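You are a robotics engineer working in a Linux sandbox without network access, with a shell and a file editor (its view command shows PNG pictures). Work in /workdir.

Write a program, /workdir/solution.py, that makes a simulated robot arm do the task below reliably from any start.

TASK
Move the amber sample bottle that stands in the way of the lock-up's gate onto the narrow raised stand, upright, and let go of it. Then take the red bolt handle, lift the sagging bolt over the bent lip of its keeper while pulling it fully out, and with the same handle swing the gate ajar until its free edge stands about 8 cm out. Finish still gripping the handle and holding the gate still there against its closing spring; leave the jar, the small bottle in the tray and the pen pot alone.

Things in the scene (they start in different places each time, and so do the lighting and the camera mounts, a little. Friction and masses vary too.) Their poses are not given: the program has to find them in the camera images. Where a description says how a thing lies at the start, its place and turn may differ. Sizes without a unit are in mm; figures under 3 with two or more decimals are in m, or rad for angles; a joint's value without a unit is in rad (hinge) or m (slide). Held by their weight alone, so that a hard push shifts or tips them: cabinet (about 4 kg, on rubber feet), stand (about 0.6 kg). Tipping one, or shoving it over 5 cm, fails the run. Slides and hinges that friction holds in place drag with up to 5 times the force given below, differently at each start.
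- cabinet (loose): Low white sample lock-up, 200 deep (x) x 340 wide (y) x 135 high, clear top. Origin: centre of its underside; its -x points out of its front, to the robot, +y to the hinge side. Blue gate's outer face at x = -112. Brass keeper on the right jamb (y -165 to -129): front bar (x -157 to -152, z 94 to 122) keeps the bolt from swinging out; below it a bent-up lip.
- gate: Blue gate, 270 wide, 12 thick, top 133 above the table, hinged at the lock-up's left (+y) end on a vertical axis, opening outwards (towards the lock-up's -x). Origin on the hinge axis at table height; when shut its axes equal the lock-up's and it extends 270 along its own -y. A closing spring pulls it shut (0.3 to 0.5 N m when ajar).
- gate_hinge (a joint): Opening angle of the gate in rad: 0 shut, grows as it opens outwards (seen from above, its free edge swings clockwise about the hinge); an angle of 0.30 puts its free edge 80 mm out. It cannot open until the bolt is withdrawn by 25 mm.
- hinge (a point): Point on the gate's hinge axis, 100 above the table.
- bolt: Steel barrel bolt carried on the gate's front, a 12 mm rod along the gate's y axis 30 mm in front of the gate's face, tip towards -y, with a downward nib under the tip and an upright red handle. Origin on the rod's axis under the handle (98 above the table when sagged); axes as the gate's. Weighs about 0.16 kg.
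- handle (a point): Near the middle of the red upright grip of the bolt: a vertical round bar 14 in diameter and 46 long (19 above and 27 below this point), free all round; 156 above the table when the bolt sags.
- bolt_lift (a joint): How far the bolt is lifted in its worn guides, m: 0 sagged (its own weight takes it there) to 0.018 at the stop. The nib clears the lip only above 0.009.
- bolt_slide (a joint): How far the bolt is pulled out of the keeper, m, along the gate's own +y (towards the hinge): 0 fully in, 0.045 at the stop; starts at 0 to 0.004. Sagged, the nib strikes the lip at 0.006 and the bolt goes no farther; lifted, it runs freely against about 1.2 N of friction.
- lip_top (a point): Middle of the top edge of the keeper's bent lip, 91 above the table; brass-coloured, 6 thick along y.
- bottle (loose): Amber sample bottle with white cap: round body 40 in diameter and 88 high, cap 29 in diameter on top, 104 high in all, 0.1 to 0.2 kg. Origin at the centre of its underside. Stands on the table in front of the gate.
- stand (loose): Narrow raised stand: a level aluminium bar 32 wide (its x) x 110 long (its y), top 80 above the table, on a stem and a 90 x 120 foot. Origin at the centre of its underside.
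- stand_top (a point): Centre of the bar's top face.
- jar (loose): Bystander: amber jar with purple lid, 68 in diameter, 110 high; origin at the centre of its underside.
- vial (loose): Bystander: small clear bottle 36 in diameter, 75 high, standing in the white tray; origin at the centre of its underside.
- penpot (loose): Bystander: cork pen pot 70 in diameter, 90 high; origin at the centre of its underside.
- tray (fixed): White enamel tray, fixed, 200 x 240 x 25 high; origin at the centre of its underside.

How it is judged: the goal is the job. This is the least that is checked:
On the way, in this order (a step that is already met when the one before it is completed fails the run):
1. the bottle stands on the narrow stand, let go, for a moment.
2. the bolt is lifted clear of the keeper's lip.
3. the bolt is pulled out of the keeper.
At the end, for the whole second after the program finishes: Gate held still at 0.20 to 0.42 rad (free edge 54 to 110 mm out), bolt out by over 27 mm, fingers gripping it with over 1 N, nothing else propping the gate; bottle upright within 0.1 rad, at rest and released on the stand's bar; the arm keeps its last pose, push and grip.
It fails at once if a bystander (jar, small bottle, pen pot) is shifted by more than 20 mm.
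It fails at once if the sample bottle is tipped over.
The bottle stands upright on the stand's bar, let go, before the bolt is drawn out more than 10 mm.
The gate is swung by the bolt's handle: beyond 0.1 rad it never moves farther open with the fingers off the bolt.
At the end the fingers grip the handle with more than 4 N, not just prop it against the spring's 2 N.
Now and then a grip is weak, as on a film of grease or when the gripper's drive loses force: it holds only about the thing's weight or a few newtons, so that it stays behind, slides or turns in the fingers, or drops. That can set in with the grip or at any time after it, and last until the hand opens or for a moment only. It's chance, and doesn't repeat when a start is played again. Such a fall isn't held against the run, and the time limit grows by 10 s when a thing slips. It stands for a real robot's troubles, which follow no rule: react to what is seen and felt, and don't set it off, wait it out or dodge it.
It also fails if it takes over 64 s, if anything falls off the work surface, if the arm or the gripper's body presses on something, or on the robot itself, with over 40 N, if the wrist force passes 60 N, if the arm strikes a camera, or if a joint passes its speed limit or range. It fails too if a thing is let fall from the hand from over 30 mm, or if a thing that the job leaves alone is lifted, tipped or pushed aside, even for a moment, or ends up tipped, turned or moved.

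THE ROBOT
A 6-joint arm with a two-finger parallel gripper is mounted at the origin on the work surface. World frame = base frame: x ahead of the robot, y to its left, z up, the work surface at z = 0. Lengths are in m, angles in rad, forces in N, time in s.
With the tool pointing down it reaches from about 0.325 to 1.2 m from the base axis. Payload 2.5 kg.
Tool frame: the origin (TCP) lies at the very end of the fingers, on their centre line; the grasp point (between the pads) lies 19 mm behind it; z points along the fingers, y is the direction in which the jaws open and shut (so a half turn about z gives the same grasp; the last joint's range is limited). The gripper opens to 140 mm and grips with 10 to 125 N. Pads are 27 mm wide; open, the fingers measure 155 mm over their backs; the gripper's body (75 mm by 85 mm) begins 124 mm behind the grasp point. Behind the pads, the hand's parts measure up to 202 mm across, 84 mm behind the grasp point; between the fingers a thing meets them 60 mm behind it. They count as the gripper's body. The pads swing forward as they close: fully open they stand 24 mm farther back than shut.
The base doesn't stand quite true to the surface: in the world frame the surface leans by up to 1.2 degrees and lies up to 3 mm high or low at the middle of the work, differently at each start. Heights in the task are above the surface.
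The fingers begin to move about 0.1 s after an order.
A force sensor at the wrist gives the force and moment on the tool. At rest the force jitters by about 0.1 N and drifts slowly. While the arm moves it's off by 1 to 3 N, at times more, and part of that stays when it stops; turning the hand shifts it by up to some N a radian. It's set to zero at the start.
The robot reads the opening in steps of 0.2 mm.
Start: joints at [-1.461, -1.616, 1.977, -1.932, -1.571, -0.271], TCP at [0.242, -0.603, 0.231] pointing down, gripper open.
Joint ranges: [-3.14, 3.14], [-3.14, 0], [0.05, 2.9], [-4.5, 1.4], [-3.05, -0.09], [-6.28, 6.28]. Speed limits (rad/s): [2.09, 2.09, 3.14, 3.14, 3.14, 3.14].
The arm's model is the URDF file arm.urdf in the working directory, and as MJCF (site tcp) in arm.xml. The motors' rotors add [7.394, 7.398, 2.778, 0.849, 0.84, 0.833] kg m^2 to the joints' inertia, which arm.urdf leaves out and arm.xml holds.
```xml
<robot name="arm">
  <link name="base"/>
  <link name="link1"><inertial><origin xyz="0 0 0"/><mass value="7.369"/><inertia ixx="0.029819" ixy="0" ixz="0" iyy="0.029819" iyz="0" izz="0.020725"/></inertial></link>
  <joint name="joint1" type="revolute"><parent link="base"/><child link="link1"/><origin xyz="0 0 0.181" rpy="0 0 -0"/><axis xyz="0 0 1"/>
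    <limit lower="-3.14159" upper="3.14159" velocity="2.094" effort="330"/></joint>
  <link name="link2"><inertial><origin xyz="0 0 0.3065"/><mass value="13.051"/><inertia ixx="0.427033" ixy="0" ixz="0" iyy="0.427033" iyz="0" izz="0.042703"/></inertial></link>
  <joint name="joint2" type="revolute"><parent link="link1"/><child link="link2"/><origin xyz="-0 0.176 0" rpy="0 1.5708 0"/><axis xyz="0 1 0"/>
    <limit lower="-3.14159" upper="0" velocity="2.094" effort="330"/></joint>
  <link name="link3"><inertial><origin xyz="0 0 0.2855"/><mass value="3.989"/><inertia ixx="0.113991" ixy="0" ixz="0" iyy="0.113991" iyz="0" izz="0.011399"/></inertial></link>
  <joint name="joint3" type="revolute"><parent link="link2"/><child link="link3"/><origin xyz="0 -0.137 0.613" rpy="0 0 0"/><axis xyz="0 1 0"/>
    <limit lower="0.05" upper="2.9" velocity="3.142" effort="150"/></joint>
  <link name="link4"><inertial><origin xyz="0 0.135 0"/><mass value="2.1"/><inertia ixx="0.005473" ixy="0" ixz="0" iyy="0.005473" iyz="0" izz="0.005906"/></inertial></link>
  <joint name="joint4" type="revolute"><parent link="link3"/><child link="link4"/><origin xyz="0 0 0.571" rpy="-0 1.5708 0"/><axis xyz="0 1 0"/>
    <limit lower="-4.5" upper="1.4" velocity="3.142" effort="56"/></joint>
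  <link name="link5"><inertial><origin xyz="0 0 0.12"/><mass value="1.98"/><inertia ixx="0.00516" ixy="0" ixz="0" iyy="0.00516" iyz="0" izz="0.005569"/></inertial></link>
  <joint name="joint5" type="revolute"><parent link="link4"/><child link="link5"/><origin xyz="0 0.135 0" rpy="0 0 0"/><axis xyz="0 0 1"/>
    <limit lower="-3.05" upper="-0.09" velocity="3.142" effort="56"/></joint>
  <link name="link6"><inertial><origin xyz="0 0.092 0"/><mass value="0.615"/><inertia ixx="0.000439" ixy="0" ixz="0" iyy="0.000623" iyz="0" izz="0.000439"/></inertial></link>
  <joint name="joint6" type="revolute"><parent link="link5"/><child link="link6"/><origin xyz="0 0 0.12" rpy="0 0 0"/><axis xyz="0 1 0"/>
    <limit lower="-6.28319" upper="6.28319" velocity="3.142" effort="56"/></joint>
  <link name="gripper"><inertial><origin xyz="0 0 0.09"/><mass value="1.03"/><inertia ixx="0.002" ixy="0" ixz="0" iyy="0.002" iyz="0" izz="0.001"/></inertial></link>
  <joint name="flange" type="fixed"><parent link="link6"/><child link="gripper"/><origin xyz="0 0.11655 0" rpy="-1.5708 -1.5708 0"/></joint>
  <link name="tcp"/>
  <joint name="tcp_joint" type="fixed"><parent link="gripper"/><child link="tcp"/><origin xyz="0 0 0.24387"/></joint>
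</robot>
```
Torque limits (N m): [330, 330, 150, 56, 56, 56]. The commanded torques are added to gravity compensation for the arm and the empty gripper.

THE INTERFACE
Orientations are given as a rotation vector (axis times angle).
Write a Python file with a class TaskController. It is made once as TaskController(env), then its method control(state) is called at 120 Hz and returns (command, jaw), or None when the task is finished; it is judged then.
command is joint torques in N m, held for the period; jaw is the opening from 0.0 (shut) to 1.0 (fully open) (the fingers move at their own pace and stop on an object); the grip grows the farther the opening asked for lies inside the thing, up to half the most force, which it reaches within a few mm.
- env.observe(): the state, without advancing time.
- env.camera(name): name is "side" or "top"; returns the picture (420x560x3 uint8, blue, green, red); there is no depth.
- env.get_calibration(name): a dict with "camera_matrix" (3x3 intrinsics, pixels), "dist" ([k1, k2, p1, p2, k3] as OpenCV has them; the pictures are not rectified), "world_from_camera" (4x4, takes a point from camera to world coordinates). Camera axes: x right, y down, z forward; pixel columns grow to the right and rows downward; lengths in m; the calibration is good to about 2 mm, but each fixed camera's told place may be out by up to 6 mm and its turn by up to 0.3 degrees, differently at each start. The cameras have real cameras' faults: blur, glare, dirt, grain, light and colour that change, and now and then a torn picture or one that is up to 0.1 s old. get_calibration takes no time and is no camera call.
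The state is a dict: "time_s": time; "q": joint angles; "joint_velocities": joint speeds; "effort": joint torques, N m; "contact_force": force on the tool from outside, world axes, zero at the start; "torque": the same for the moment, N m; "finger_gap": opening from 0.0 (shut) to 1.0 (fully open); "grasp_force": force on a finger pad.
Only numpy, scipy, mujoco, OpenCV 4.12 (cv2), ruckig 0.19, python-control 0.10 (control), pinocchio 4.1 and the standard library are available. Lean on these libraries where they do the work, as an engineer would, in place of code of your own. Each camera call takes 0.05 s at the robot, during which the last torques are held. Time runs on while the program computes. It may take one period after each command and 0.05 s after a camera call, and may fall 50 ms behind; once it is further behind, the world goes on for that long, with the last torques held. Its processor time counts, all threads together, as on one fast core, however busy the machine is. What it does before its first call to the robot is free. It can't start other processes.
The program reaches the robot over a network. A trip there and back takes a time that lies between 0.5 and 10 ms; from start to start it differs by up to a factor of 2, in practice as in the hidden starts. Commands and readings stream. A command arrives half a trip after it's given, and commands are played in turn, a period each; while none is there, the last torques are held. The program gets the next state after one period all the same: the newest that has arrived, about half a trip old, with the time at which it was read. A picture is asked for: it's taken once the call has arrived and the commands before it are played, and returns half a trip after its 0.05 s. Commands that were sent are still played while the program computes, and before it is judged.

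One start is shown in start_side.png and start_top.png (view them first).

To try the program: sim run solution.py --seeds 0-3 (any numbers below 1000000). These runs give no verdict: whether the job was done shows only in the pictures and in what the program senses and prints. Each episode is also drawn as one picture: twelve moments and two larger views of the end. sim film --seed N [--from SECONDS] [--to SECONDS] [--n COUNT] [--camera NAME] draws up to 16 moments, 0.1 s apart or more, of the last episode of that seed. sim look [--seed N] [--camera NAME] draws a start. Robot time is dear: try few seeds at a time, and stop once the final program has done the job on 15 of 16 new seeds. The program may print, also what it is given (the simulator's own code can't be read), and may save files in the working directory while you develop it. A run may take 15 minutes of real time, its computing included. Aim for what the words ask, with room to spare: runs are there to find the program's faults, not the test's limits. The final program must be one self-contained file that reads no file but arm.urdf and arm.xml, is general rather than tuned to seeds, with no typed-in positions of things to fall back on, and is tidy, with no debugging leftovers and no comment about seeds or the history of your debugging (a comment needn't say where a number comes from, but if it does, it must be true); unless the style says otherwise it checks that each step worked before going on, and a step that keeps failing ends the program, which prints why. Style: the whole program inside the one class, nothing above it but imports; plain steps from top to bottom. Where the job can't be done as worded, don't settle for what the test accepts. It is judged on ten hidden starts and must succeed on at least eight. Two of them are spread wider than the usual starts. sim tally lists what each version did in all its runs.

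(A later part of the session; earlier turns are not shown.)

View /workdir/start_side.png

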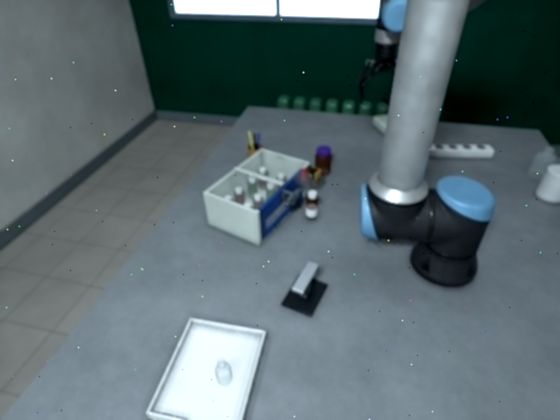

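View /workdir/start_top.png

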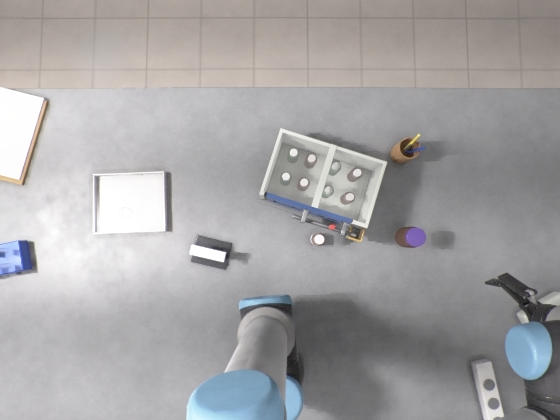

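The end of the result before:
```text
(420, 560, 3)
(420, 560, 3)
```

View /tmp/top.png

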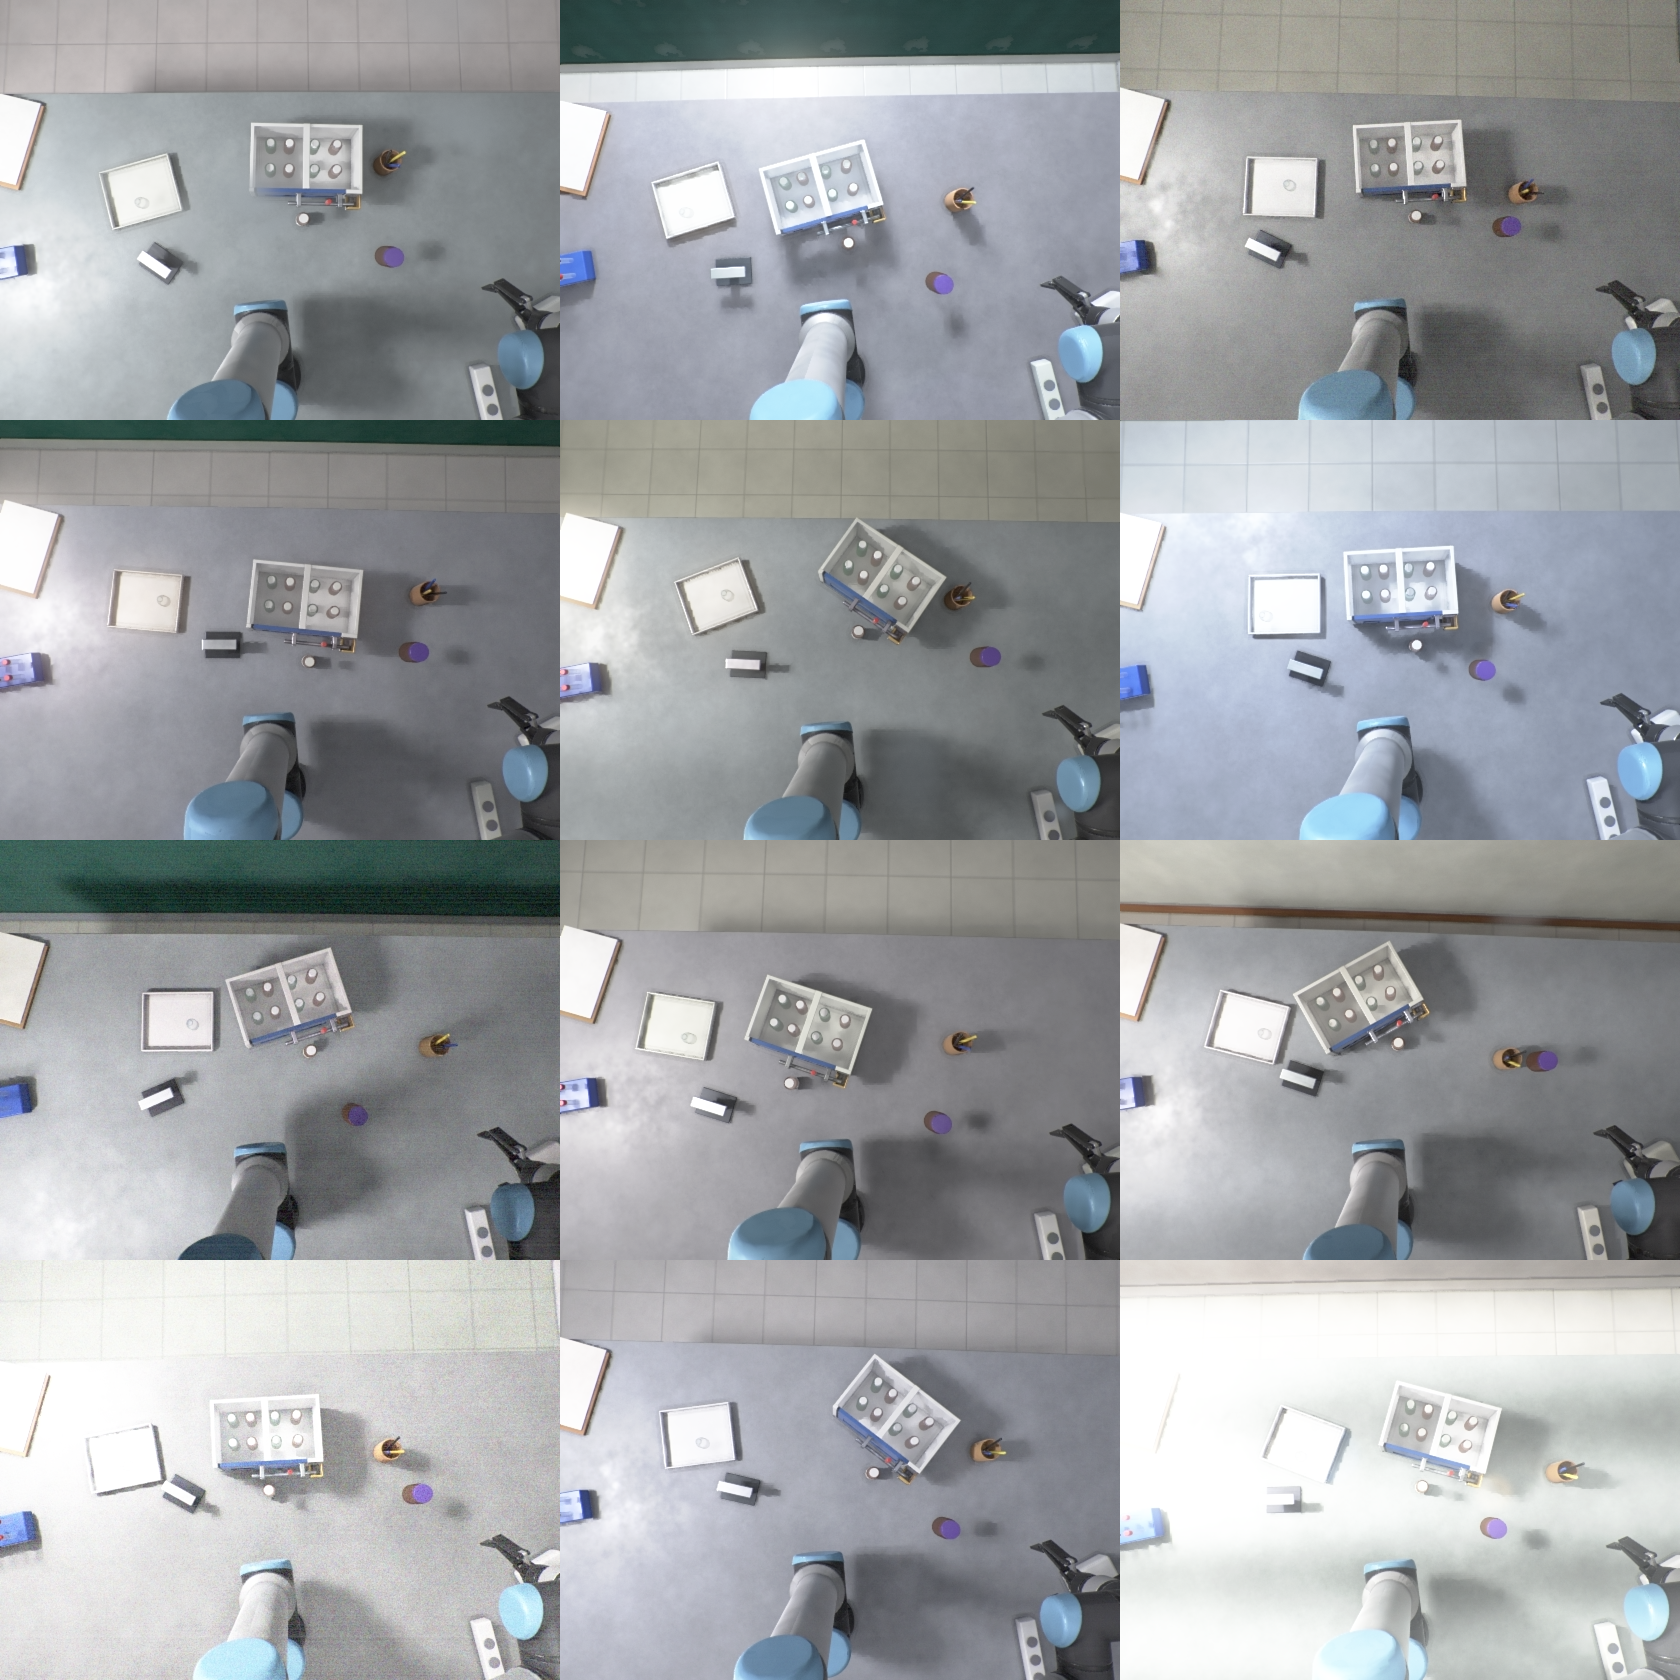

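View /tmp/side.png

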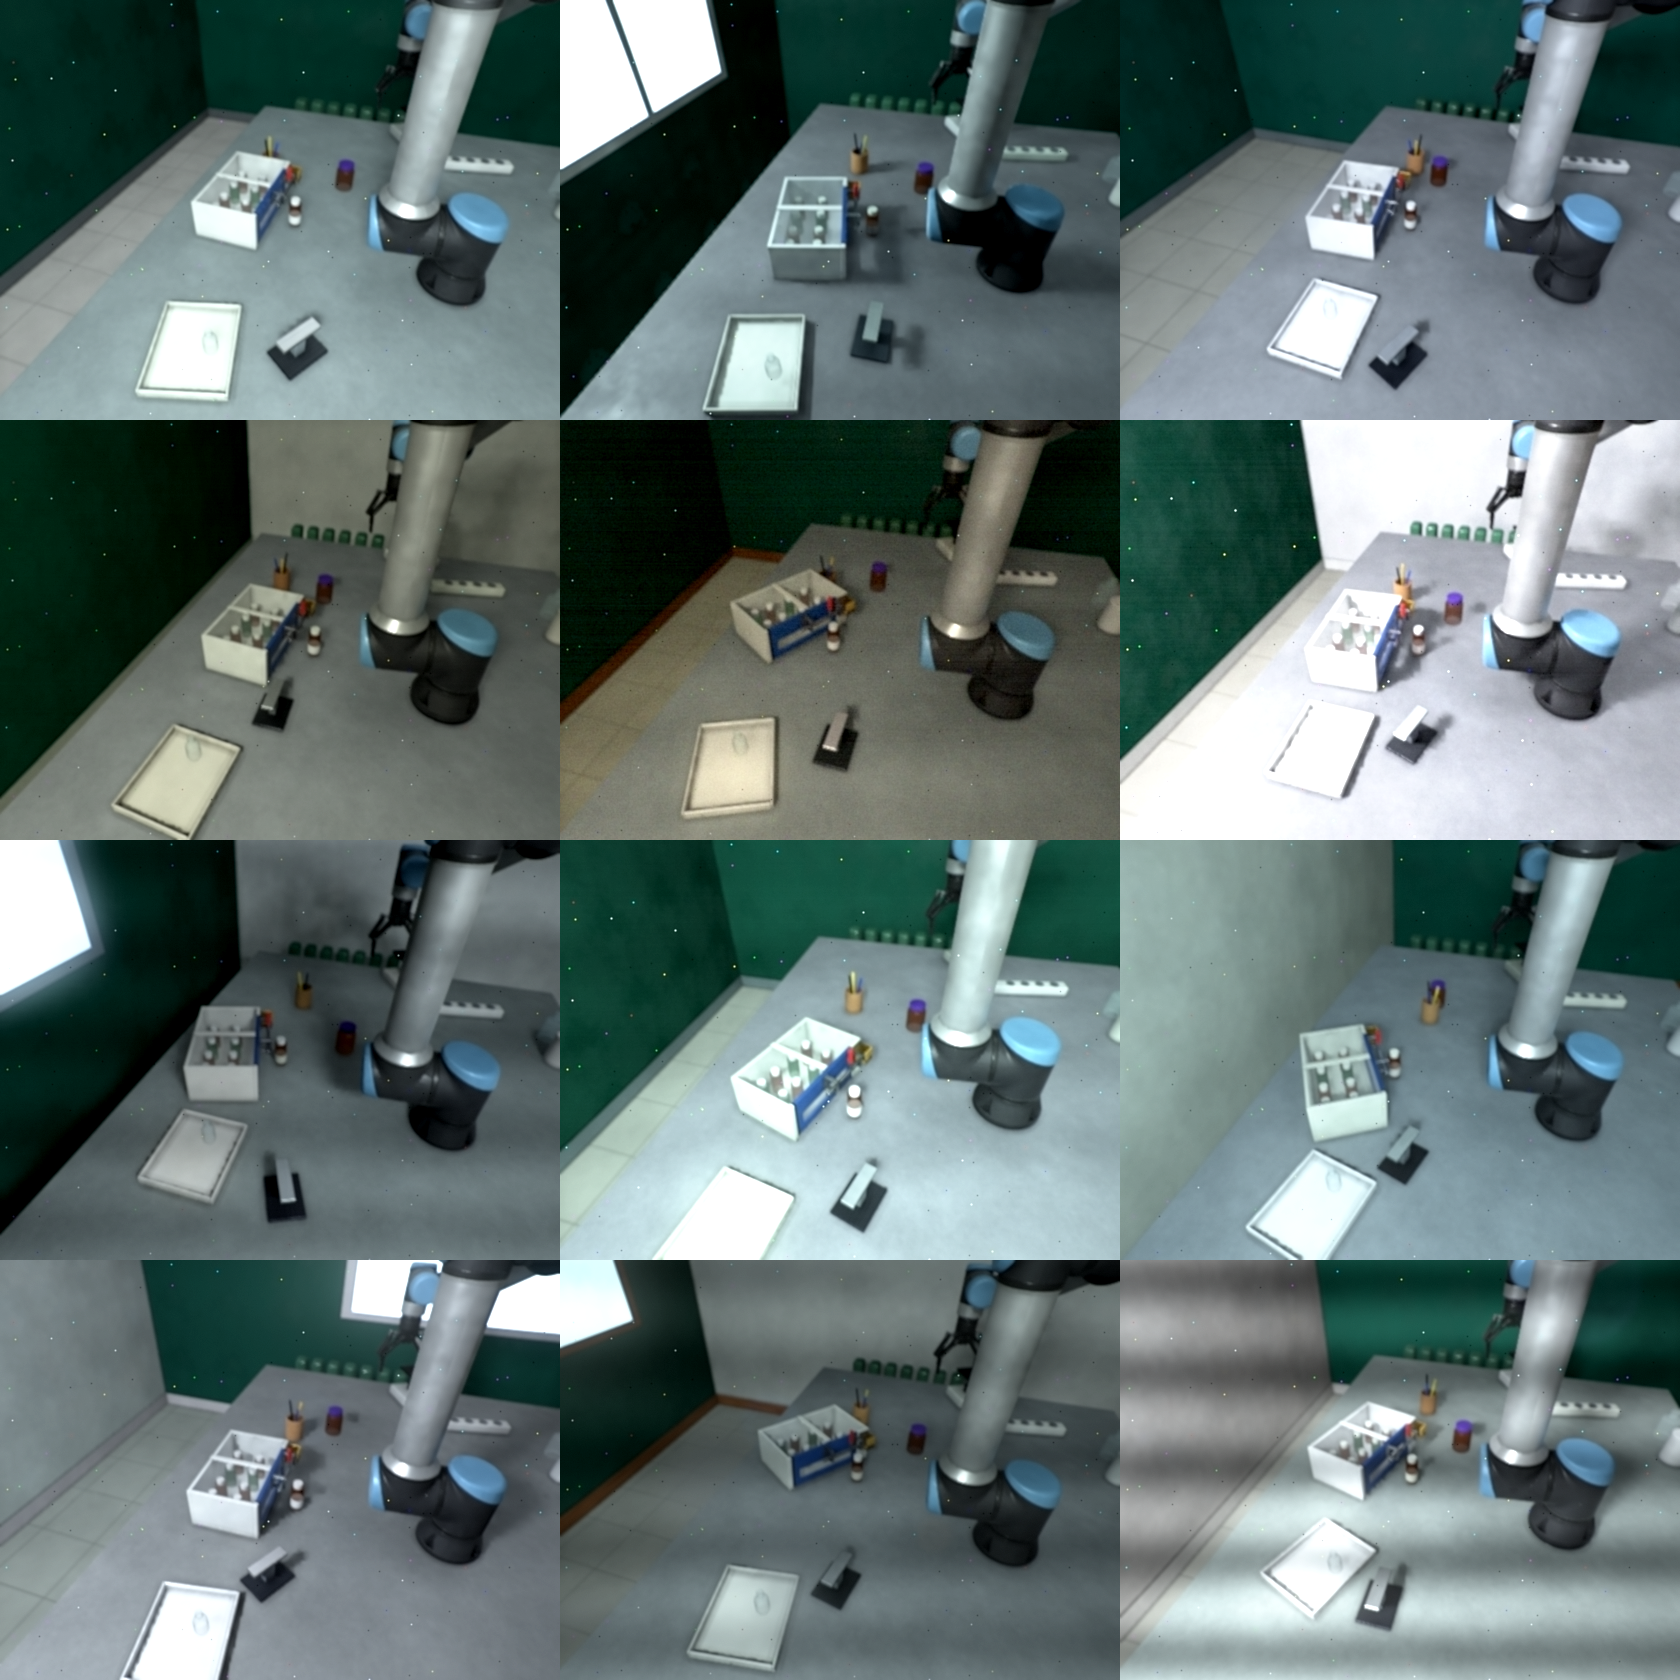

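```bash
cd /workdir; mkdir -p dev/data; cat > dev/cap.py <<'E'
import numpy as np, pickle, time, os
class TaskController:
    def __init__(s, env):
        s.env=env; s.n=0
    def control(s, st):
        s.n+=1
        if s.n==1:
            print(st)
            d={'cal':{c:s.env.get_calibration(c) for c in('top','side')}}
            d['top']=[s.env.camera('top') for _ in range(5)]
            d['side']=[s.env.camera('side') for _ in range(5)]
            print(d['cal'], os.getcwd())
            pickle.dump(d,open('dev/data/cap_%d.pkl'%int(time.time()*1000),'wb'))
        if s.n>3:
            print(st); return None
        return np.zeros(6),1.0
E
time sim run dev/cap.py --seeds 9-11; ls dev/data pics
```

```text
seed 9: ran (1.86 s)
  peaks (forces smoothed over 0.04 s; joint_speed as a share of its limit): {'wrist_N': 0.43, 'joint_speed': 0.0}
  printed:
    {'time_s': 0.0, 'q': array([-1.46098588, -1.61594364,  1.97832898, -1.93158108, -1.57081808,
           -0.2709907 ]), 'joint_velocities': array([-0.00151449, -0.00063067, -0.00065404, -0.0001411 ,  0.00035995,
           -0.00108788]), 'effort': array([ 7.76675378e-01, -4.07046499e+01, -4.45550792e+01, -4.26515075e+00,
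            1.93665098e-02,  1.78465985e-02]), 'contact_force': array([0., 0., 0.]), 'torque': array([ 0.00281509, -0.00697589, -0.00660063]), 'grasp_force': 0.0, 'finger_gap': 1.0006142857142855}
    {'top': {'camera_matrix': array([[379.84625,   0.     , 276.07   ],
           [  0.     , 379.37375, 211.2325 ],
           [  0.     ,   0.     ,   1.     ]]), 'dist': array([-0.05518,  0.06231, -0.00017,  0.00153, -0.02112]), 'world_from_camera': array([[-0.02703981, -0.99681987,  0.07495998,  0.44700058],
           [-0.99958545,  0.02622057, -0.01189179,  0.00564366],
           [ 0.00988848, -0.07525045, -0.99711563,  1.29438303],
           [ 0.        ,  0.        ,  0.        ,  1.        ]])}, 'side': {'camera_matrix': array([[370.055,   0.   , 279.5  ],
           [  0.   , 370.055, 209.5  ],
           [  0.   ,   0.   ,   1.   ]]), 'dist': array([-0.05,  0.06,  0.  ,  0.  ,  0.  ]), 'world_from_camera': array([[-0.95009941, -0.22093068,  0.22022885,  0.28618684],
           [-0.30976518,  0.58482538, -0.74968313,  0.86909189],
           [ 0.03683258, -0.78049273, -0.62407888,  0.83497694],
           [ 0.        ,  0.        ,  0.        ,  1.        ]])}} /workdir
    {'time_s': 0.5583, 'q': array([-1.46100199, -1.61588988,  1.97828633, -1.93164432, -1.57076957,
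           -0.2709726 ]), 'joint_velocities': array([-0.00119277,  0.00197247,  0.00010978, -0.00114058, -0.00015346,
            0.00018595]), 'effort': array([ 7.64474040e-01, -4.07167391e+01, -4.45481618e+01, -4.23352078e+00,
            3.42986940e-02,  5.09603051e-03]), 'contact_force': array([-0.15244425, -0.038613  , -0.07532732]), 'torque': array([-0.00082928, -0.00096538, -0.00399121]), 'grasp_force': 0.0, 'finger_gap': 1.0006142857142855}
seed 10: ran (1.84 s)
  peaks (forces smoothed over 0.04 s; joint_speed as a share of its limit): {'wrist_N': 0.43, 'joint_speed': 0.0}
  printed:
    {'time_s': 0.0, 'q': array([-1.46099981, -1.61591848,  1.9783113 , -1.93159572, -1.57079065,
           -0.27101277]), 'joint_velocities': array([ 6.97020377e-04,  6.73947259e-04,  1.29257108e-03, -7.29719500e-04,
            5.25920992e-04,  3.21780611e-05]), 'effort': array([ 2.21721675e-01, -3.95471458e+01, -4.48276513e+01, -4.27535102e+00,
            4.66423764e-02,  5.33310319e-04]), 'contact_force': array([0., 0., 0.]), 'torque': array([-0.01222365,  0.00787017,  0.00671482]), 'grasp_force': 0.0, 'finger_gap': 1.0006142857142855}
    {'top': {'camera_matrix': array([[379.84625,   0.     , 276.07   ],
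           [  0.     , 379.37375, 211.2325 ],
           [  0.     ,   0.     ,   1.     ]]), 'dist': array([-0.05518,  0.06231, -0.00017,  0.00153, -0.02112]), 'world_from_camera': array([[ 2.44214109e-02, -9.99345326e-01,  2.66929457e-02,
             4.73726832e-01],
           [-9.99701333e-01, -2.43882303e-02,  1.56794695e-03,
            -2.24897333e-02],
           [-9.15926752e-04, -2.67232649e-02, -9.99642450e-01,
             1.30185392e+00],
           [ 0.00000000e+00,  0.00000000e+00,  0.00000000e+00,
             1.00000000e+00]])}, 'side': {'camera_matrix': array([[370.055,   0.   , 279.5  ],
           [  0.   , 370.055, 209.5  ],
           [  0.   ,   0.   ,   1.   ]]), 'dist': array([-0.05,  0.06,  0.  ,  0.  ,  0.  ]), 'world_from_camera': array([[-0.9538999 , -0.21582832,  0.20855002,  0.29060376],
           [-0.29795517,  0.59761211, -0.74436717,  0.85890317],
           [ 0.03602349, -0.77219033, -0.6343693 ,  0.86637136],
           [ 0.        ,  0.        ,  0.        ,  1.        ]])}} /workdir
    {'time_s': 0.5417, 'q': array([-1.46098114, -1.61591799,  1.97828481, -1.9316171 , -1.57076416,
           -0.27099466]), 'joint_velocities': array([-0.00146269,  0.0006891 ,  0.0012799 ,  0.00130843, -0.00127638,
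            0.00121753]), 'effort': array([ 2.15256462e-01, -3.95286792e+01, -4.48084753e+01, -4.28447074e+00,
            2.89505643e-02, -1.36862046e-02]), 'contact_force': array([ 0.02821176,  0.04404599, -0.033155  ]), 'torque': array([ 0.00424125, -0.0023407 ,  0.00581401]), 'grasp_force': 0.0, 'finger_gap': 1.0006142857142855}
seed 11: ran (1.84 s)
  peaks (forces smoothed over 0.04 s; joint_speed as a share of its limit): {'wrist_N': 0.43, 'joint_speed': 0.0}
  printed:
    {'time_s': 0.0, 'q': array([-1.4609798 , -1.61592669,  1.97828501, -1.93164601, -1.57078718,
           -0.27098044]), 'joint_velocities': array([ 0.00088289, -0.00052281, -0.00193147, -0.00180672, -0.00032519,
           -0.00055266]), 'effort': array([-1.58206970e-02, -4.08601531e+01, -4.45484401e+01, -4.22531685e+00,
           -1.17515933e-02, -2.86725399e-02]), 'contact_force': array([0., 0., 0.]), 'torque': array([ 0.0079986 , -0.01478332, -0.01320288]), 'grasp_force': 0.0, 'finger_gap': 1.0006142857142855}
    {'top': {'camera_matrix': array([[379.84625,   0.     , 276.07   ],
           [  0.     , 379.37375, 211.2325 ],
           [  0.     ,   0.     ,   1.     ]]), 'dist': array([-0.05518,  0.06231, -0.00017,  0.00153, -0.02112]), 'world_from_camera': array([[-0.00594843, -0.99598989,  0.08926787,  0.41610472],
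           [-0.99995683,  0.00656177,  0.00657887, -0.00253229],
           [-0.00713825, -0.08922488, -0.99598593,  1.29647802],
           [ 0.        ,  0.        ,  0.        ,  1.        ]])}, 'side': {'camera_matrix': array([[370.055,   0.   , 279.5  ],
           [  0.   , 370.055, 209.5  ],
           [  0.   ,   0.   ,   1.   ]]), 'dist': array([-0.05,  0.06,  0.  ,  0.  ,  0.  ]), 'world_from_camera': array([[-0.96177895, -0.17032963,  0.21440397,  0.2619449 ],
           [-0.27372528,  0.61938077, -0.73582738,  0.8500977 ],
           [-0.00746449, -0.76639108, -0.64233091,  0.84833242],
           [ 0.        ,  0.        ,  0.        ,  1.        ]])}} /workdir
    {'time_s': 0.5417, 'q': array([-1.46099767, -1.61588322,  1.97827715, -1.93165192, -1.5707554 ,
           -0.27100264]), 'joint_velocities': array([-0.0005622 ,  0.00095112,  0.00045076, -0.00086936,  0.00265385,
           -0.0004653 ]), 'effort': array([-2.71947315e-03, -4.08607584e+01, -4.45350204e+01, -4.22727693e+00,
           -3.67350227e-02,  9.18353591e-04]), 'contact_force': array([-0.0033174 , -0.02954358, -0.00339374]), 'torque': array([-0.0019505 , -0.00042669, -0.00122829]), 'grasp_force': 0.0, 'finger_gap': 1.0006142857142855}
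seed 9 drawn, picture: /workdir/pics/film_3_9.png
seed 10 drawn, picture: /workdir/pics/film_3_10.png
seed 11 drawn, picture: /workdir/pics/film_3_11.png
3 run
dev/data:
cap_1799213582278.pkl
cap_1799213582379.pkl
cap_1799213582753.pkl

pics:
film_3_10.png
film_3_11.png
film_3_9.png
look_1.png
look_2.png

real	0m7.369s
user	0m0.018s
sys	0m0.014s
```

```bash
cd /workdir; cat > dev/exp1.py <<'E'
import numpy as np, pickle, time, mujoco
from scipy.spatial.transform import Rotation as Rot
class TaskController:
    DT=1/120
    def __init__(s, env):
        s.env=env
        s.m=mujoco.MjModel.from_xml_path('arm.xml'); s.d=mujoco.MjData(s.m); s.m.opt.gravity[:]=0
        s.gen=s.job(); s.q=None; s.jaw=1.0; s.log=[]; s.shots=[]; s.I=np.zeros(6)
    def fk(s,q):
        s.d.qpos[:]=q; mujoco.mj_kinematics(s.m,s.d); mujoco.mj_comPos(s.m,s.d)
        J=np.zeros((6,6)); mujoco.mj_jacSite(s.m,s.d,J[:3],J[3:],0)
        return s.d.site_xpos[0].copy(), s.d.site_xmat[0].reshape(3,3).copy(), J
    def ik(s,p,R,q,n=3):
        for _ in range(n):
            p0,R0,J=s.fk(q)
            e=np.r_[p-p0,Rot.from_matrix(R@R0.T).as_rotvec()]
            dq=np.linalg.solve(J,e); q=q+dq*min(1,0.3/(np.abs(dq).max()+1e-12))
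        return q
    def control(s, st):
        s.st=st
        if s.q is None: s.q=st['q'].copy(); s.qp=s.q.copy(); s.vp=np.zeros(6)
        try: next(s.gen)
        except StopIteration:
            pickle.dump(dict(log=s.log,shots=s.shots,cal={c:s.env.get_calibration(c) for c in('top','side')}),open('dev/data/exp1_%d.pkl'%int(time.time()*1000),'wb')); return None
        v=(s.q-s.qp)/s.DT; a=(v-s.vp)/s.DT
        e=s.qp-s.vp*s.DT-st['q']; ev=s.vp-st['joint_velocities']
        s.I+=e*s.DT
        w=20
        s.d.qpos[:]=st['q']; s.d.qvel[:]=v; s.d.qacc[:]=a+w*w*e+1.6*w*ev+w*w*5*s.I
        mujoco.mj_inverse(s.m,s.d); tau=s.d.qfrc_inverse.copy()
        s.log.append(np.r_[st['time_s'],st['q'],st['joint_velocities'],e,tau,st['contact_force'],st['finger_gap'],st['grasp_force'],s.jaw,v,a,st['effort']])
        s.qp=s.q.copy(); s.vp=v
        return tau,s.jaw
    def wait(s,t):
        for _ in range(int(t/s.DT)): yield
    def movej(s,p,R,T):
        q0=s.q.copy(); q1=s.ik(p,R,q0,40); print(q1.round(2))
        n=int(T/s.DT)
        for i in range(1,n+1):
            u=i/n; s.q=q0+(q1-q0)*u**3*(10-15*u+6*u*u); yield
    def shot(s):
        yield from s.wait(.3)
        r={'q':s.st['q'].copy(),'top':[],'side':[]}
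        for c in('top','side'):
            for _ in range(2):
                r[c].append(s.env.camera(c)); yield from s.wait(.03)
        s.shots.append(r)
    def job(s):
        yield from s.shot()
        p,R,_=s.fk(s.q); print(p,R)
        def down(yaw): # yaw of jaw axis
            y=np.array([np.cos(yaw),np.sin(yaw),0]); z=np.array([0,0,-1.]); return np.c_[np.cross(y,z),y,z]
        y0=np.arctan2(R[1,1],R[0,1]); print(y0)
        yaw=0 if abs(y0)<np.pi/2 else np.sign(y0)*np.pi
        s.jaw=0
        Rt=Rot.from_rotvec([0.9,0,0]).as_matrix()@down(yaw)
        yield from s.movej(np.array([0.42,0.0,0.24]),Rt,1.8)
        yield from s.shot()
        s.jaw=0.6
        yield from s.movej(np.array([0.42,0.3,0.22]),down(yaw),1.6)
        yield from s.shot()
        p0,R0,_=s.fk(s.q)
        for i in range(120):
            s.q=s.ik(p0+[0,0,0.015*i/120],R0,s.q); yield
        yield from s.wait(.4)
E
sim run dev/exp1.py --seeds 0
```

```text
seed 0: ran (7.94 s)
  peaks (forces smoothed over 0.04 s; joint_speed as a share of its limit): {'wrist_N': 1.95, 'joint_speed': 0.68}
  printed:
    [ 0.24150427 -0.60284686  0.23034255] [[ 3.71684350e-01 -9.28359150e-01 -1.80371382e-04]
     [-9.28357913e-01 -3.71684160e-01  1.57205074e-03]
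     [-1.52646887e-03 -4.16857458e-04 -9.99998748e-01]]
    -2.7607701300157657
    [-0.94 -1.79  2.2  -1.19 -1.09  0.42]
    [ 0.28 -1.86  2.19 -1.91 -1.57  1.85]
seed 0 drawn, picture: /workdir/pics/film_4_0.png
1 run
```

```bash
cd /workdir; python -c "
import matplotlib" ; cat > /tmp/a.py <<'E'
import pickle,glob,cv2,numpy as np
np.set_printoptions(precision=2,suppress=True,linewidth=220)
d=pickle.load(open(sorted(glob.glob('dev/data/exp1*'))[-1],'rb'))
cv2.imwrite('/tmp/a.png',cv2.resize(np.vstack([np.hstack([s['top'][0],s['side'][0]]) for s in d['shots'][1:]]),None,fx=1.6,fy=1.6,interpolation=cv2.INTER_CUBIC))
L=np.array(d['log'])
for r in L[::12]: print('%.2f'%r[0],r[13:19]*1000,r[19:25],r[25:28],'%.1f'%(r[28]*140),r[29].round(1))
E
python /tmp/a.py
```

View /tmp/a.png

```text
0.00 [0. 0. 0. 0. 0. 0.] [-0.35  0.43  0.44  0.06  0.05  0.  ] [0. 0. 0.] 140.1 0.0
0.10 [-0.03 -0.01  0.    0.05  0.01 -0.03] [-0.22  0.6   0.2   0.09  0.01  0.03] [-0.06 -0.16  0.02] 140.1 0.0
0.20 [-0.05 -0.    0.02 -0.02 -0.02 -0.  ] [ 0.09  1.62  0.38  0.07 -0.02 -0.02] [-0.06  0.02  0.07] 140.1 0.0
0.30 [ 0.03 -0.02  0.04 -0.02 -0.05 -0.01] [ 0.17 -0.6   0.33  0.02 -0.04 -0.03] [-0.13 -0.04  0.08] 140.1 0.0
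0.62 [ 0.58  0.08 -0.06 -0.18 -0.18  0.14] [ 5.5  -0.06 -0.18 -0.11  0.    0.09] [-1.25 -0.41 -0.25] 140.1 0.0
0.72 [ 0.1   0.05 -0.06 -0.22 -0.11 -0.04] [ 4.83 -1.86  1.14  0.66  0.49  0.48] [-0.75 -0.63 -0.06] 140.1 0.0
0.82 [-0.37  0.03 -0.   -0.17 -0.07 -0.26] [ 7.71 -2.88  2.1   1.19  0.69  0.83] [-1.57 -0.9   0.5 ] 117.7 0.0
0.92 [-0.29  0.03 -0.07 -0.15 -0.04 -0.2 ] [10.35 -4.44  2.64  1.45  0.92  1.1 ] [-1.24 -1.55 -0.85] 92.7 0.0
1.02 [-0.14  0.02 -0.06 -0.01 -0.01 -0.03] [10.52 -4.25  2.93  1.64  0.95  1.17] [ 0.16 -1.01  0.34] 67.6 0.0
1.12 [ 0.08 -0.05 -0.03  0.19  0.08  0.15] [10.51 -4.62  2.83  1.6   0.95  1.2 ] [-1.39 -0.67  0.89] 42.7 0.0
1.22 [ 0.18 -0.03  0.02  0.27  0.15  0.3 ] [10.08 -3.86  2.78  1.49  0.89  1.16] [ 1.02 -0.64  0.3 ] 17.6 0.0
1.32 [ 0.23 -0.05  0.08  0.35  0.2   0.44] [ 7.7  -4.12  1.89  1.25  0.66  0.92] [-1.2  -1.17  1.09] 0.2 0.0
1.42 [ 0.28 -0.03  0.07  0.39  0.32  0.44] [ 4.49 -1.94  1.47  0.86  0.51  0.69] [ 0.3  -0.94  0.78] 0.0 0.0
1.52 [ 0.24 -0.03  0.09  0.44  0.34  0.4 ] [ 2.26 -1.21  0.88  0.57  0.21  0.39] [2.12 0.64 2.42] 0.0 0.0
1.62 [ 0.2  -0.08  0.11  0.41  0.26  0.31] [-0.63 -0.33  0.14  0.17 -0.1   0.08] [1.26 0.56 4.08] 0.0 0.0
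1.72 [ 0.23 -0.05  0.06  0.32  0.21  0.24] [-2.41  0.17 -1.03 -0.37 -0.23 -0.16] [2.58 1.12 3.41] 0.0 0.0
1.82 [ 0.14 -0.04  0.09  0.23  0.19  0.18] [-5.12  2.11 -1.25 -0.63 -0.42 -0.49] [ 1.75 -0.14  3.01] 0.0 0.0
1.92 [ 0.08 -0.06  0.03  0.1   0.11  0.06] [-6.97  2.98 -1.91 -1.03 -0.54 -0.67] [ 3.2  -0.67  4.72] 0.0 0.0
2.02 [-0.04 -0.03  0.04  0.02 -0.05 -0.04] [-8.45  3.67 -2.14 -1.12 -0.6  -0.86] [ 2.38 -1.1   4.57] 0.0 0.0
2.12 [-0.06  0.01  0.02 -0.11 -0.1  -0.19] [-8.42  3.47 -2.65 -1.27 -0.63 -0.84] [ 1.71 -1.31  5.07] 0.0 0.0
2.22 [-0.12  0.   -0.01 -0.24 -0.18 -0.36] [-6.88  2.99 -1.78 -1.02 -0.59 -0.79] [ 1.49 -1.88  4.62] 0.0 0.0
2.32 [-0.22  0.01 -0.05 -0.4  -0.25 -0.4 ] [-4.59  2.78 -1.17 -0.69 -0.39 -0.46] [ 2.13 -1.37  5.  ] 0.0 0.0
2.42 [-0.33  0.02 -0.1  -0.49 -0.34 -0.48] [-0.48  0.52  0.03 -0.05 -0.01 -0.04] [ 2.26 -2.61  4.16] 0.0 0.0
2.52 [-0.31  0.05 -0.1  -0.47 -0.29 -0.38] [ 0.23 -0.35 -0.14 -0.09 -0.04  0.02] [ 2.27 -2.55  4.22] 0.0 0.0
2.62 [-0.14  0.07 -0.09 -0.21 -0.12 -0.21] [ 0.06  0.65 -0.2   0.04 -0.03 -0.02] [ 2.33 -2.59  4.28] 0.0 0.0
2.72 [-0.02  0.07  0.01 -0.07 -0.04 -0.07] [ 0.67 -0.04  0.18  0.    0.05  0.01] [ 2.31 -2.36  4.24] 0.0 0.0
3.02 [-0.18 -0.07 -0.04 -0.05 -0.04  0.12] [-2.2   1.1  -0.93 -0.21 -0.06  0.16] [ 2.2  -1.81  4.41] 0.0 0.0
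3.12 [-0.33  0.07 -0.06  0.09  0.09 -0.26] [13.17 -2.12  0.37 -0.68 -0.42  1.44] [ 2.12 -3.2   4.21] 0.0 0.0
3.23 [-0.37  0.08 -0.02  0.25  0.18 -0.6 ] [22.95 -4.56  0.35 -1.09 -0.71  2.34] [ 1.63 -4.3   4.69] 22.4 0.0
3.33 [-0.26  0.    0.02  0.13  0.09 -0.4 ] [27.9  -5.21  0.57 -1.29 -0.85  2.84] [ 2.47 -4.65  4.08] 47.3 0.0
3.42 [ 0.06  0.05 -0.02 -0.13 -0.08  0.15] [29.03 -5.84  0.94 -1.39 -0.9   3.13] [ 1.36 -3.9   4.35] 72.3 0.0
3.52 [ 0.44  0.1   0.   -0.36 -0.28  0.6 ] [27.48 -5.06  1.38 -1.23 -0.91  2.96] [ 2.98 -3.27  2.6 ] 84.0 0.0
3.62 [ 0.7   0.02 -0.04 -0.49 -0.43  1.  ] [22.42 -5.21  1.01 -1.   -0.75  2.49] [ 1.94 -3.04  0.91] 84.0 0.0
3.73 [ 0.81  0.02 -0.01 -0.56 -0.48  1.12] [16.28 -3.31  1.2  -0.66 -0.59  1.8 ] [ 1.84 -1.98  1.78] 84.0 0.0
3.83 [ 0.84  0.04  0.02 -0.58 -0.42  1.11] [ 7.82 -1.48  1.16 -0.27 -0.32  0.98] [ 4.4  -1.36  1.17] 84.0 0.0
3.92 [ 0.82 -0.04  0.09 -0.48 -0.39  0.95] [-0.04 -1.09  1.    0.07 -0.13  0.12] [ 2.52  0.03 -0.22] 84.0 0.0
4.03 [ 0.62 -0.09  0.05 -0.34 -0.28  0.77] [-9.54  1.91  0.99  0.56  0.13 -0.8 ] [2.22 1.33 0.28] 84.0 0.0
4.12 [ 0.42 -0.05 -0.   -0.22 -0.15  0.45] [-15.68   2.02   0.36   0.91   0.27  -1.53] [ 2.4  -0.61 -0.39] 84.0 0.0
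4.22 [ 0.19 -0.02  0.01 -0.02  0.06  0.12] [-20.76   3.34   0.55   1.13   0.37  -2.07] [ 2.1  -0.09  0.52] 84.0 0.0
4.33 [-0.14 -0.05  0.01  0.19  0.17 -0.21] [-23.15   5.35   0.55   1.24   0.51  -2.25] [0.87 1.07 0.34] 84.0 0.0
4.42 [-0.43 -0.08  0.01  0.36  0.31 -0.61] [-20.54   3.81   0.13   1.11   0.51  -2.07] [1.12 0.75 0.07] 84.0 0.0
4.53 [-0.73  0.01  0.01  0.51  0.42 -1.01] [-14.21   2.6    0.15   0.79   0.33  -1.41] [1.93 0.34 0.09] 84.0 0.0
4.62 [-1.   -0.01  0.01  0.63  0.48 -1.27] [-1.21  0.01 -0.03  0.05  0.04 -0.05] [ 2.25 -0.9  -0.23] 84.0 0.0
4.72 [-0.87  0.03  0.04  0.56  0.41 -1.16] [-0.19  0.66  0.07  0.04  0.03 -0.01] [ 2.34 -0.81 -0.15] 84.0 0.0
4.83 [-0.46 -0.03  0.02  0.31  0.21 -0.62] [ 0.05 -0.38 -0.13 -0.04  0.02  0.06] [ 2.16 -0.89 -0.31] 84.0 0.0
4.92 [-0.17  0.    0.02  0.1   0.09 -0.23] [ 0.19 -0.42 -0.15 -0.02 -0.06  0.05] [ 2.23 -0.93 -0.09] 84.0 0.0
5.24 [-0.28  0.05 -0.08 -0.53  0.15 -0.01] [-3.05  2.04 -0.56 -0.68  0.11 -0.02] [ 1.54 -0.94  0.01] 84.0 0.0
5.34 [-0.09  0.07 -0.04 -0.18  0.03 -0.04] [-0.21  0.28 -0.45  0.1  -0.03  0.06] [ 2.31 -0.86 -0.33] 84.0 0.0
5.44 [ 0.06 -0.06 -0.05  0.24 -0.06 -0.02] [ 0.41 -0.34  0.02  0.07 -0.04 -0.02] [ 2.06 -0.94 -0.04] 84.0 0.0
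5.54 [ 0.06 -0.03 -0.    0.27 -0.01 -0.  ] [ 0.18 -0.04 -0.04  0.01  0.09  0.  ] [ 2.34 -0.94 -0.07] 84.0 0.0
5.64 [ 0.04 -0.06 -0.01  0.13 -0.06 -0.01] [ 0.35 -0.58  0.03  0.04  0.05 -0.03] [ 2.16 -0.89 -0.22] 84.0 0.0
5.74 [ 0.01 -0.02  0.01  0.05 -0.03  0.01] [-0.79  0.58  0.09  0.09 -0.04 -0.03] [ 2.56 -1.03 -0.  ] 84.0 0.0
5.84 [-0.    0.06 -0.01 -0.02 -0.01  0.04] [-0.08 -0.4  -0.17  0.02  0.    0.05] [ 2.53 -0.84 -0.31] 84.0 0.0
5.94 [ 0.03  0.04  0.02  0.   -0.02 -0.  ] [-0.38 -0.08 -0.12  0.   -0.05 -0.08] [ 2.63 -0.88 -0.1 ] 84.0 0.0
6.04 [-0.02 -0.02 -0.06  0.01  0.05  0.03] [ 0.   -0.1   0.   -0.01  0.04 -0.04] [ 2.51 -0.76 -0.08] 84.0 0.0
6.14 [-0.02 -0.04 -0.01 -0.04  0.02 -0.02] [ 0.28  0.14 -0.09 -0.    0.01 -0.07] [ 2.1  -0.68 -0.44] 84.0 0.0
6.24 [ 0.   -0.    0.02 -0.03 -0.03  0.01] [-1.01 15.82 14.53 -2.37 -0.02 -0.07] [ 2.18 -0.9  -0.33] 84.0 0.0
6.34 [ 0.05 -0.01 -0.02  0.04  0.    0.01] [-0.06  0.37 -0.08  0.02 -0.02 -0.  ] [ 2.46 -0.89 -0.36] 84.0 0.0
6.44 [-0.    0.03  0.05 -0.03  0.01 -0.01] [ 0.26  0.01  0.23 -0.03  0.05 -0.03] [ 2.33 -0.76 -0.34] 84.0 0.0
6.54 [-0.02  0.01  0.03 -0.06  0.03 -0.06] [-0.43 -0.32 -0.1   0.02  0.02  0.  ] [ 2.33 -0.81 -0.23] 84.0 0.0
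```

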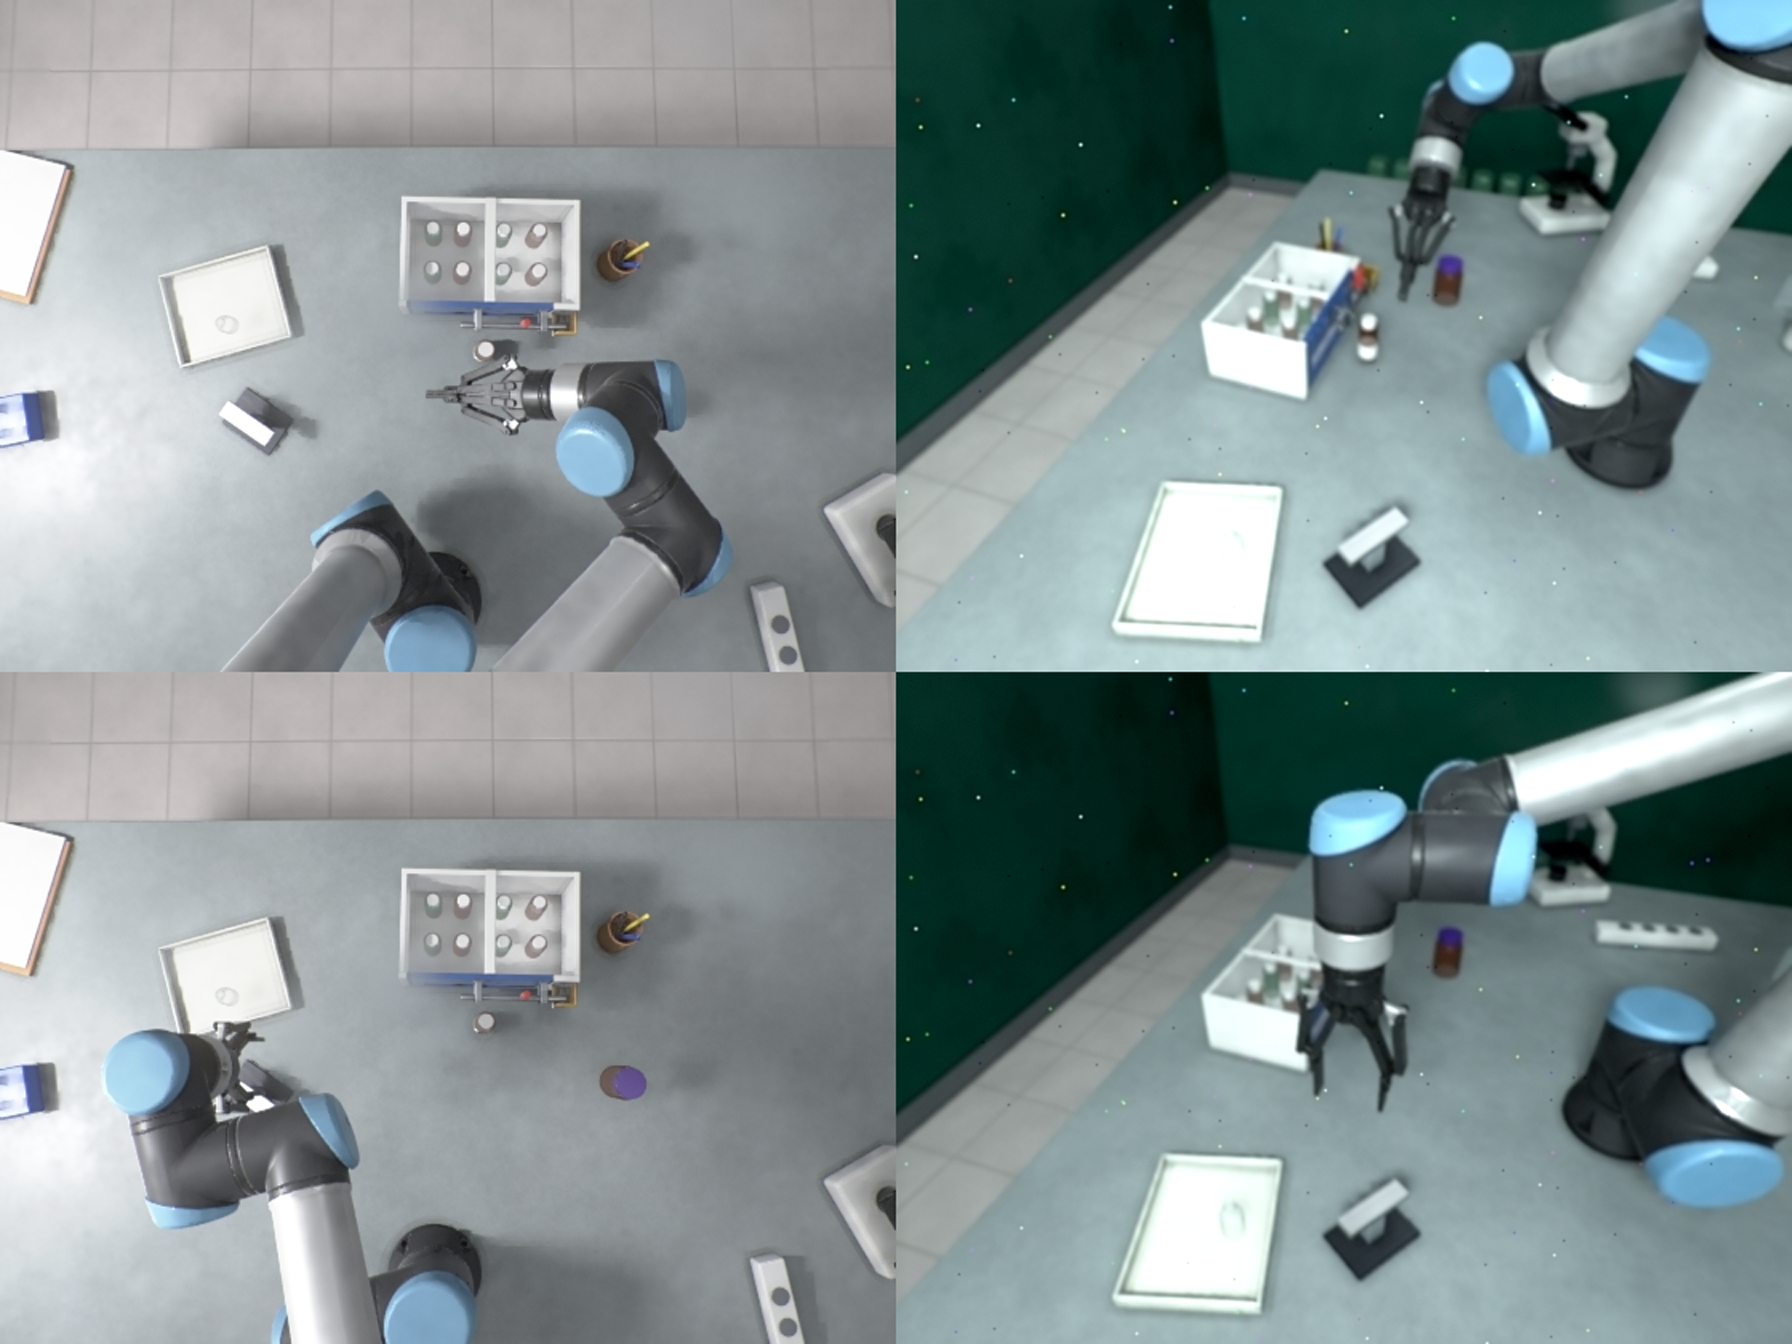

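```bash
cd /workdir; cat > /tmp/a.py <<'E'
import pickle,glob,cv2,numpy as np,mujoco
d=pickle.load(open(sorted(glob.glob('dev/data/exp1*'))[-1],'rb'))
m=mujoco.MjModel.from_xml_path('arm.xml');D=mujoco.MjData(m)
s=d['shots'][1]; D.qpos[:]=s['q']; mujoco.mj_forward(m,D); p=D.site_xpos[0];R=D.site_xmat[0].reshape(3,3)
out=[]
for c in('top','side'):
    cal=d['cal'][c];T=np.linalg.inv(cal['world_from_camera'])
    a,b=np.meshgrid(np.arange(-.1,.1,.00025),np.arange(-.2,.05,.00025))
    P=p+a[...,None]*R[:,1]+b[...,None]*R[:,2]
    uv=cv2.projectPoints(P.reshape(-1,3),cv2.Rodrigues(T[:3,:3])[0],T[:3,3],cal['camera_matrix'],cal['dist'])[0].reshape(*a.shape,2).astype('f')
    im=cv2.remap(s[c][0],uv,None,cv2.INTER_CUBIC); cv2.drawMarker(im,(400,800),(0,0,255),0,40); out.append(im)
cv2.imwrite('/tmp/a.png',np.hstack(out))
E
python /tmp/a.py
```

View /tmp/a.png

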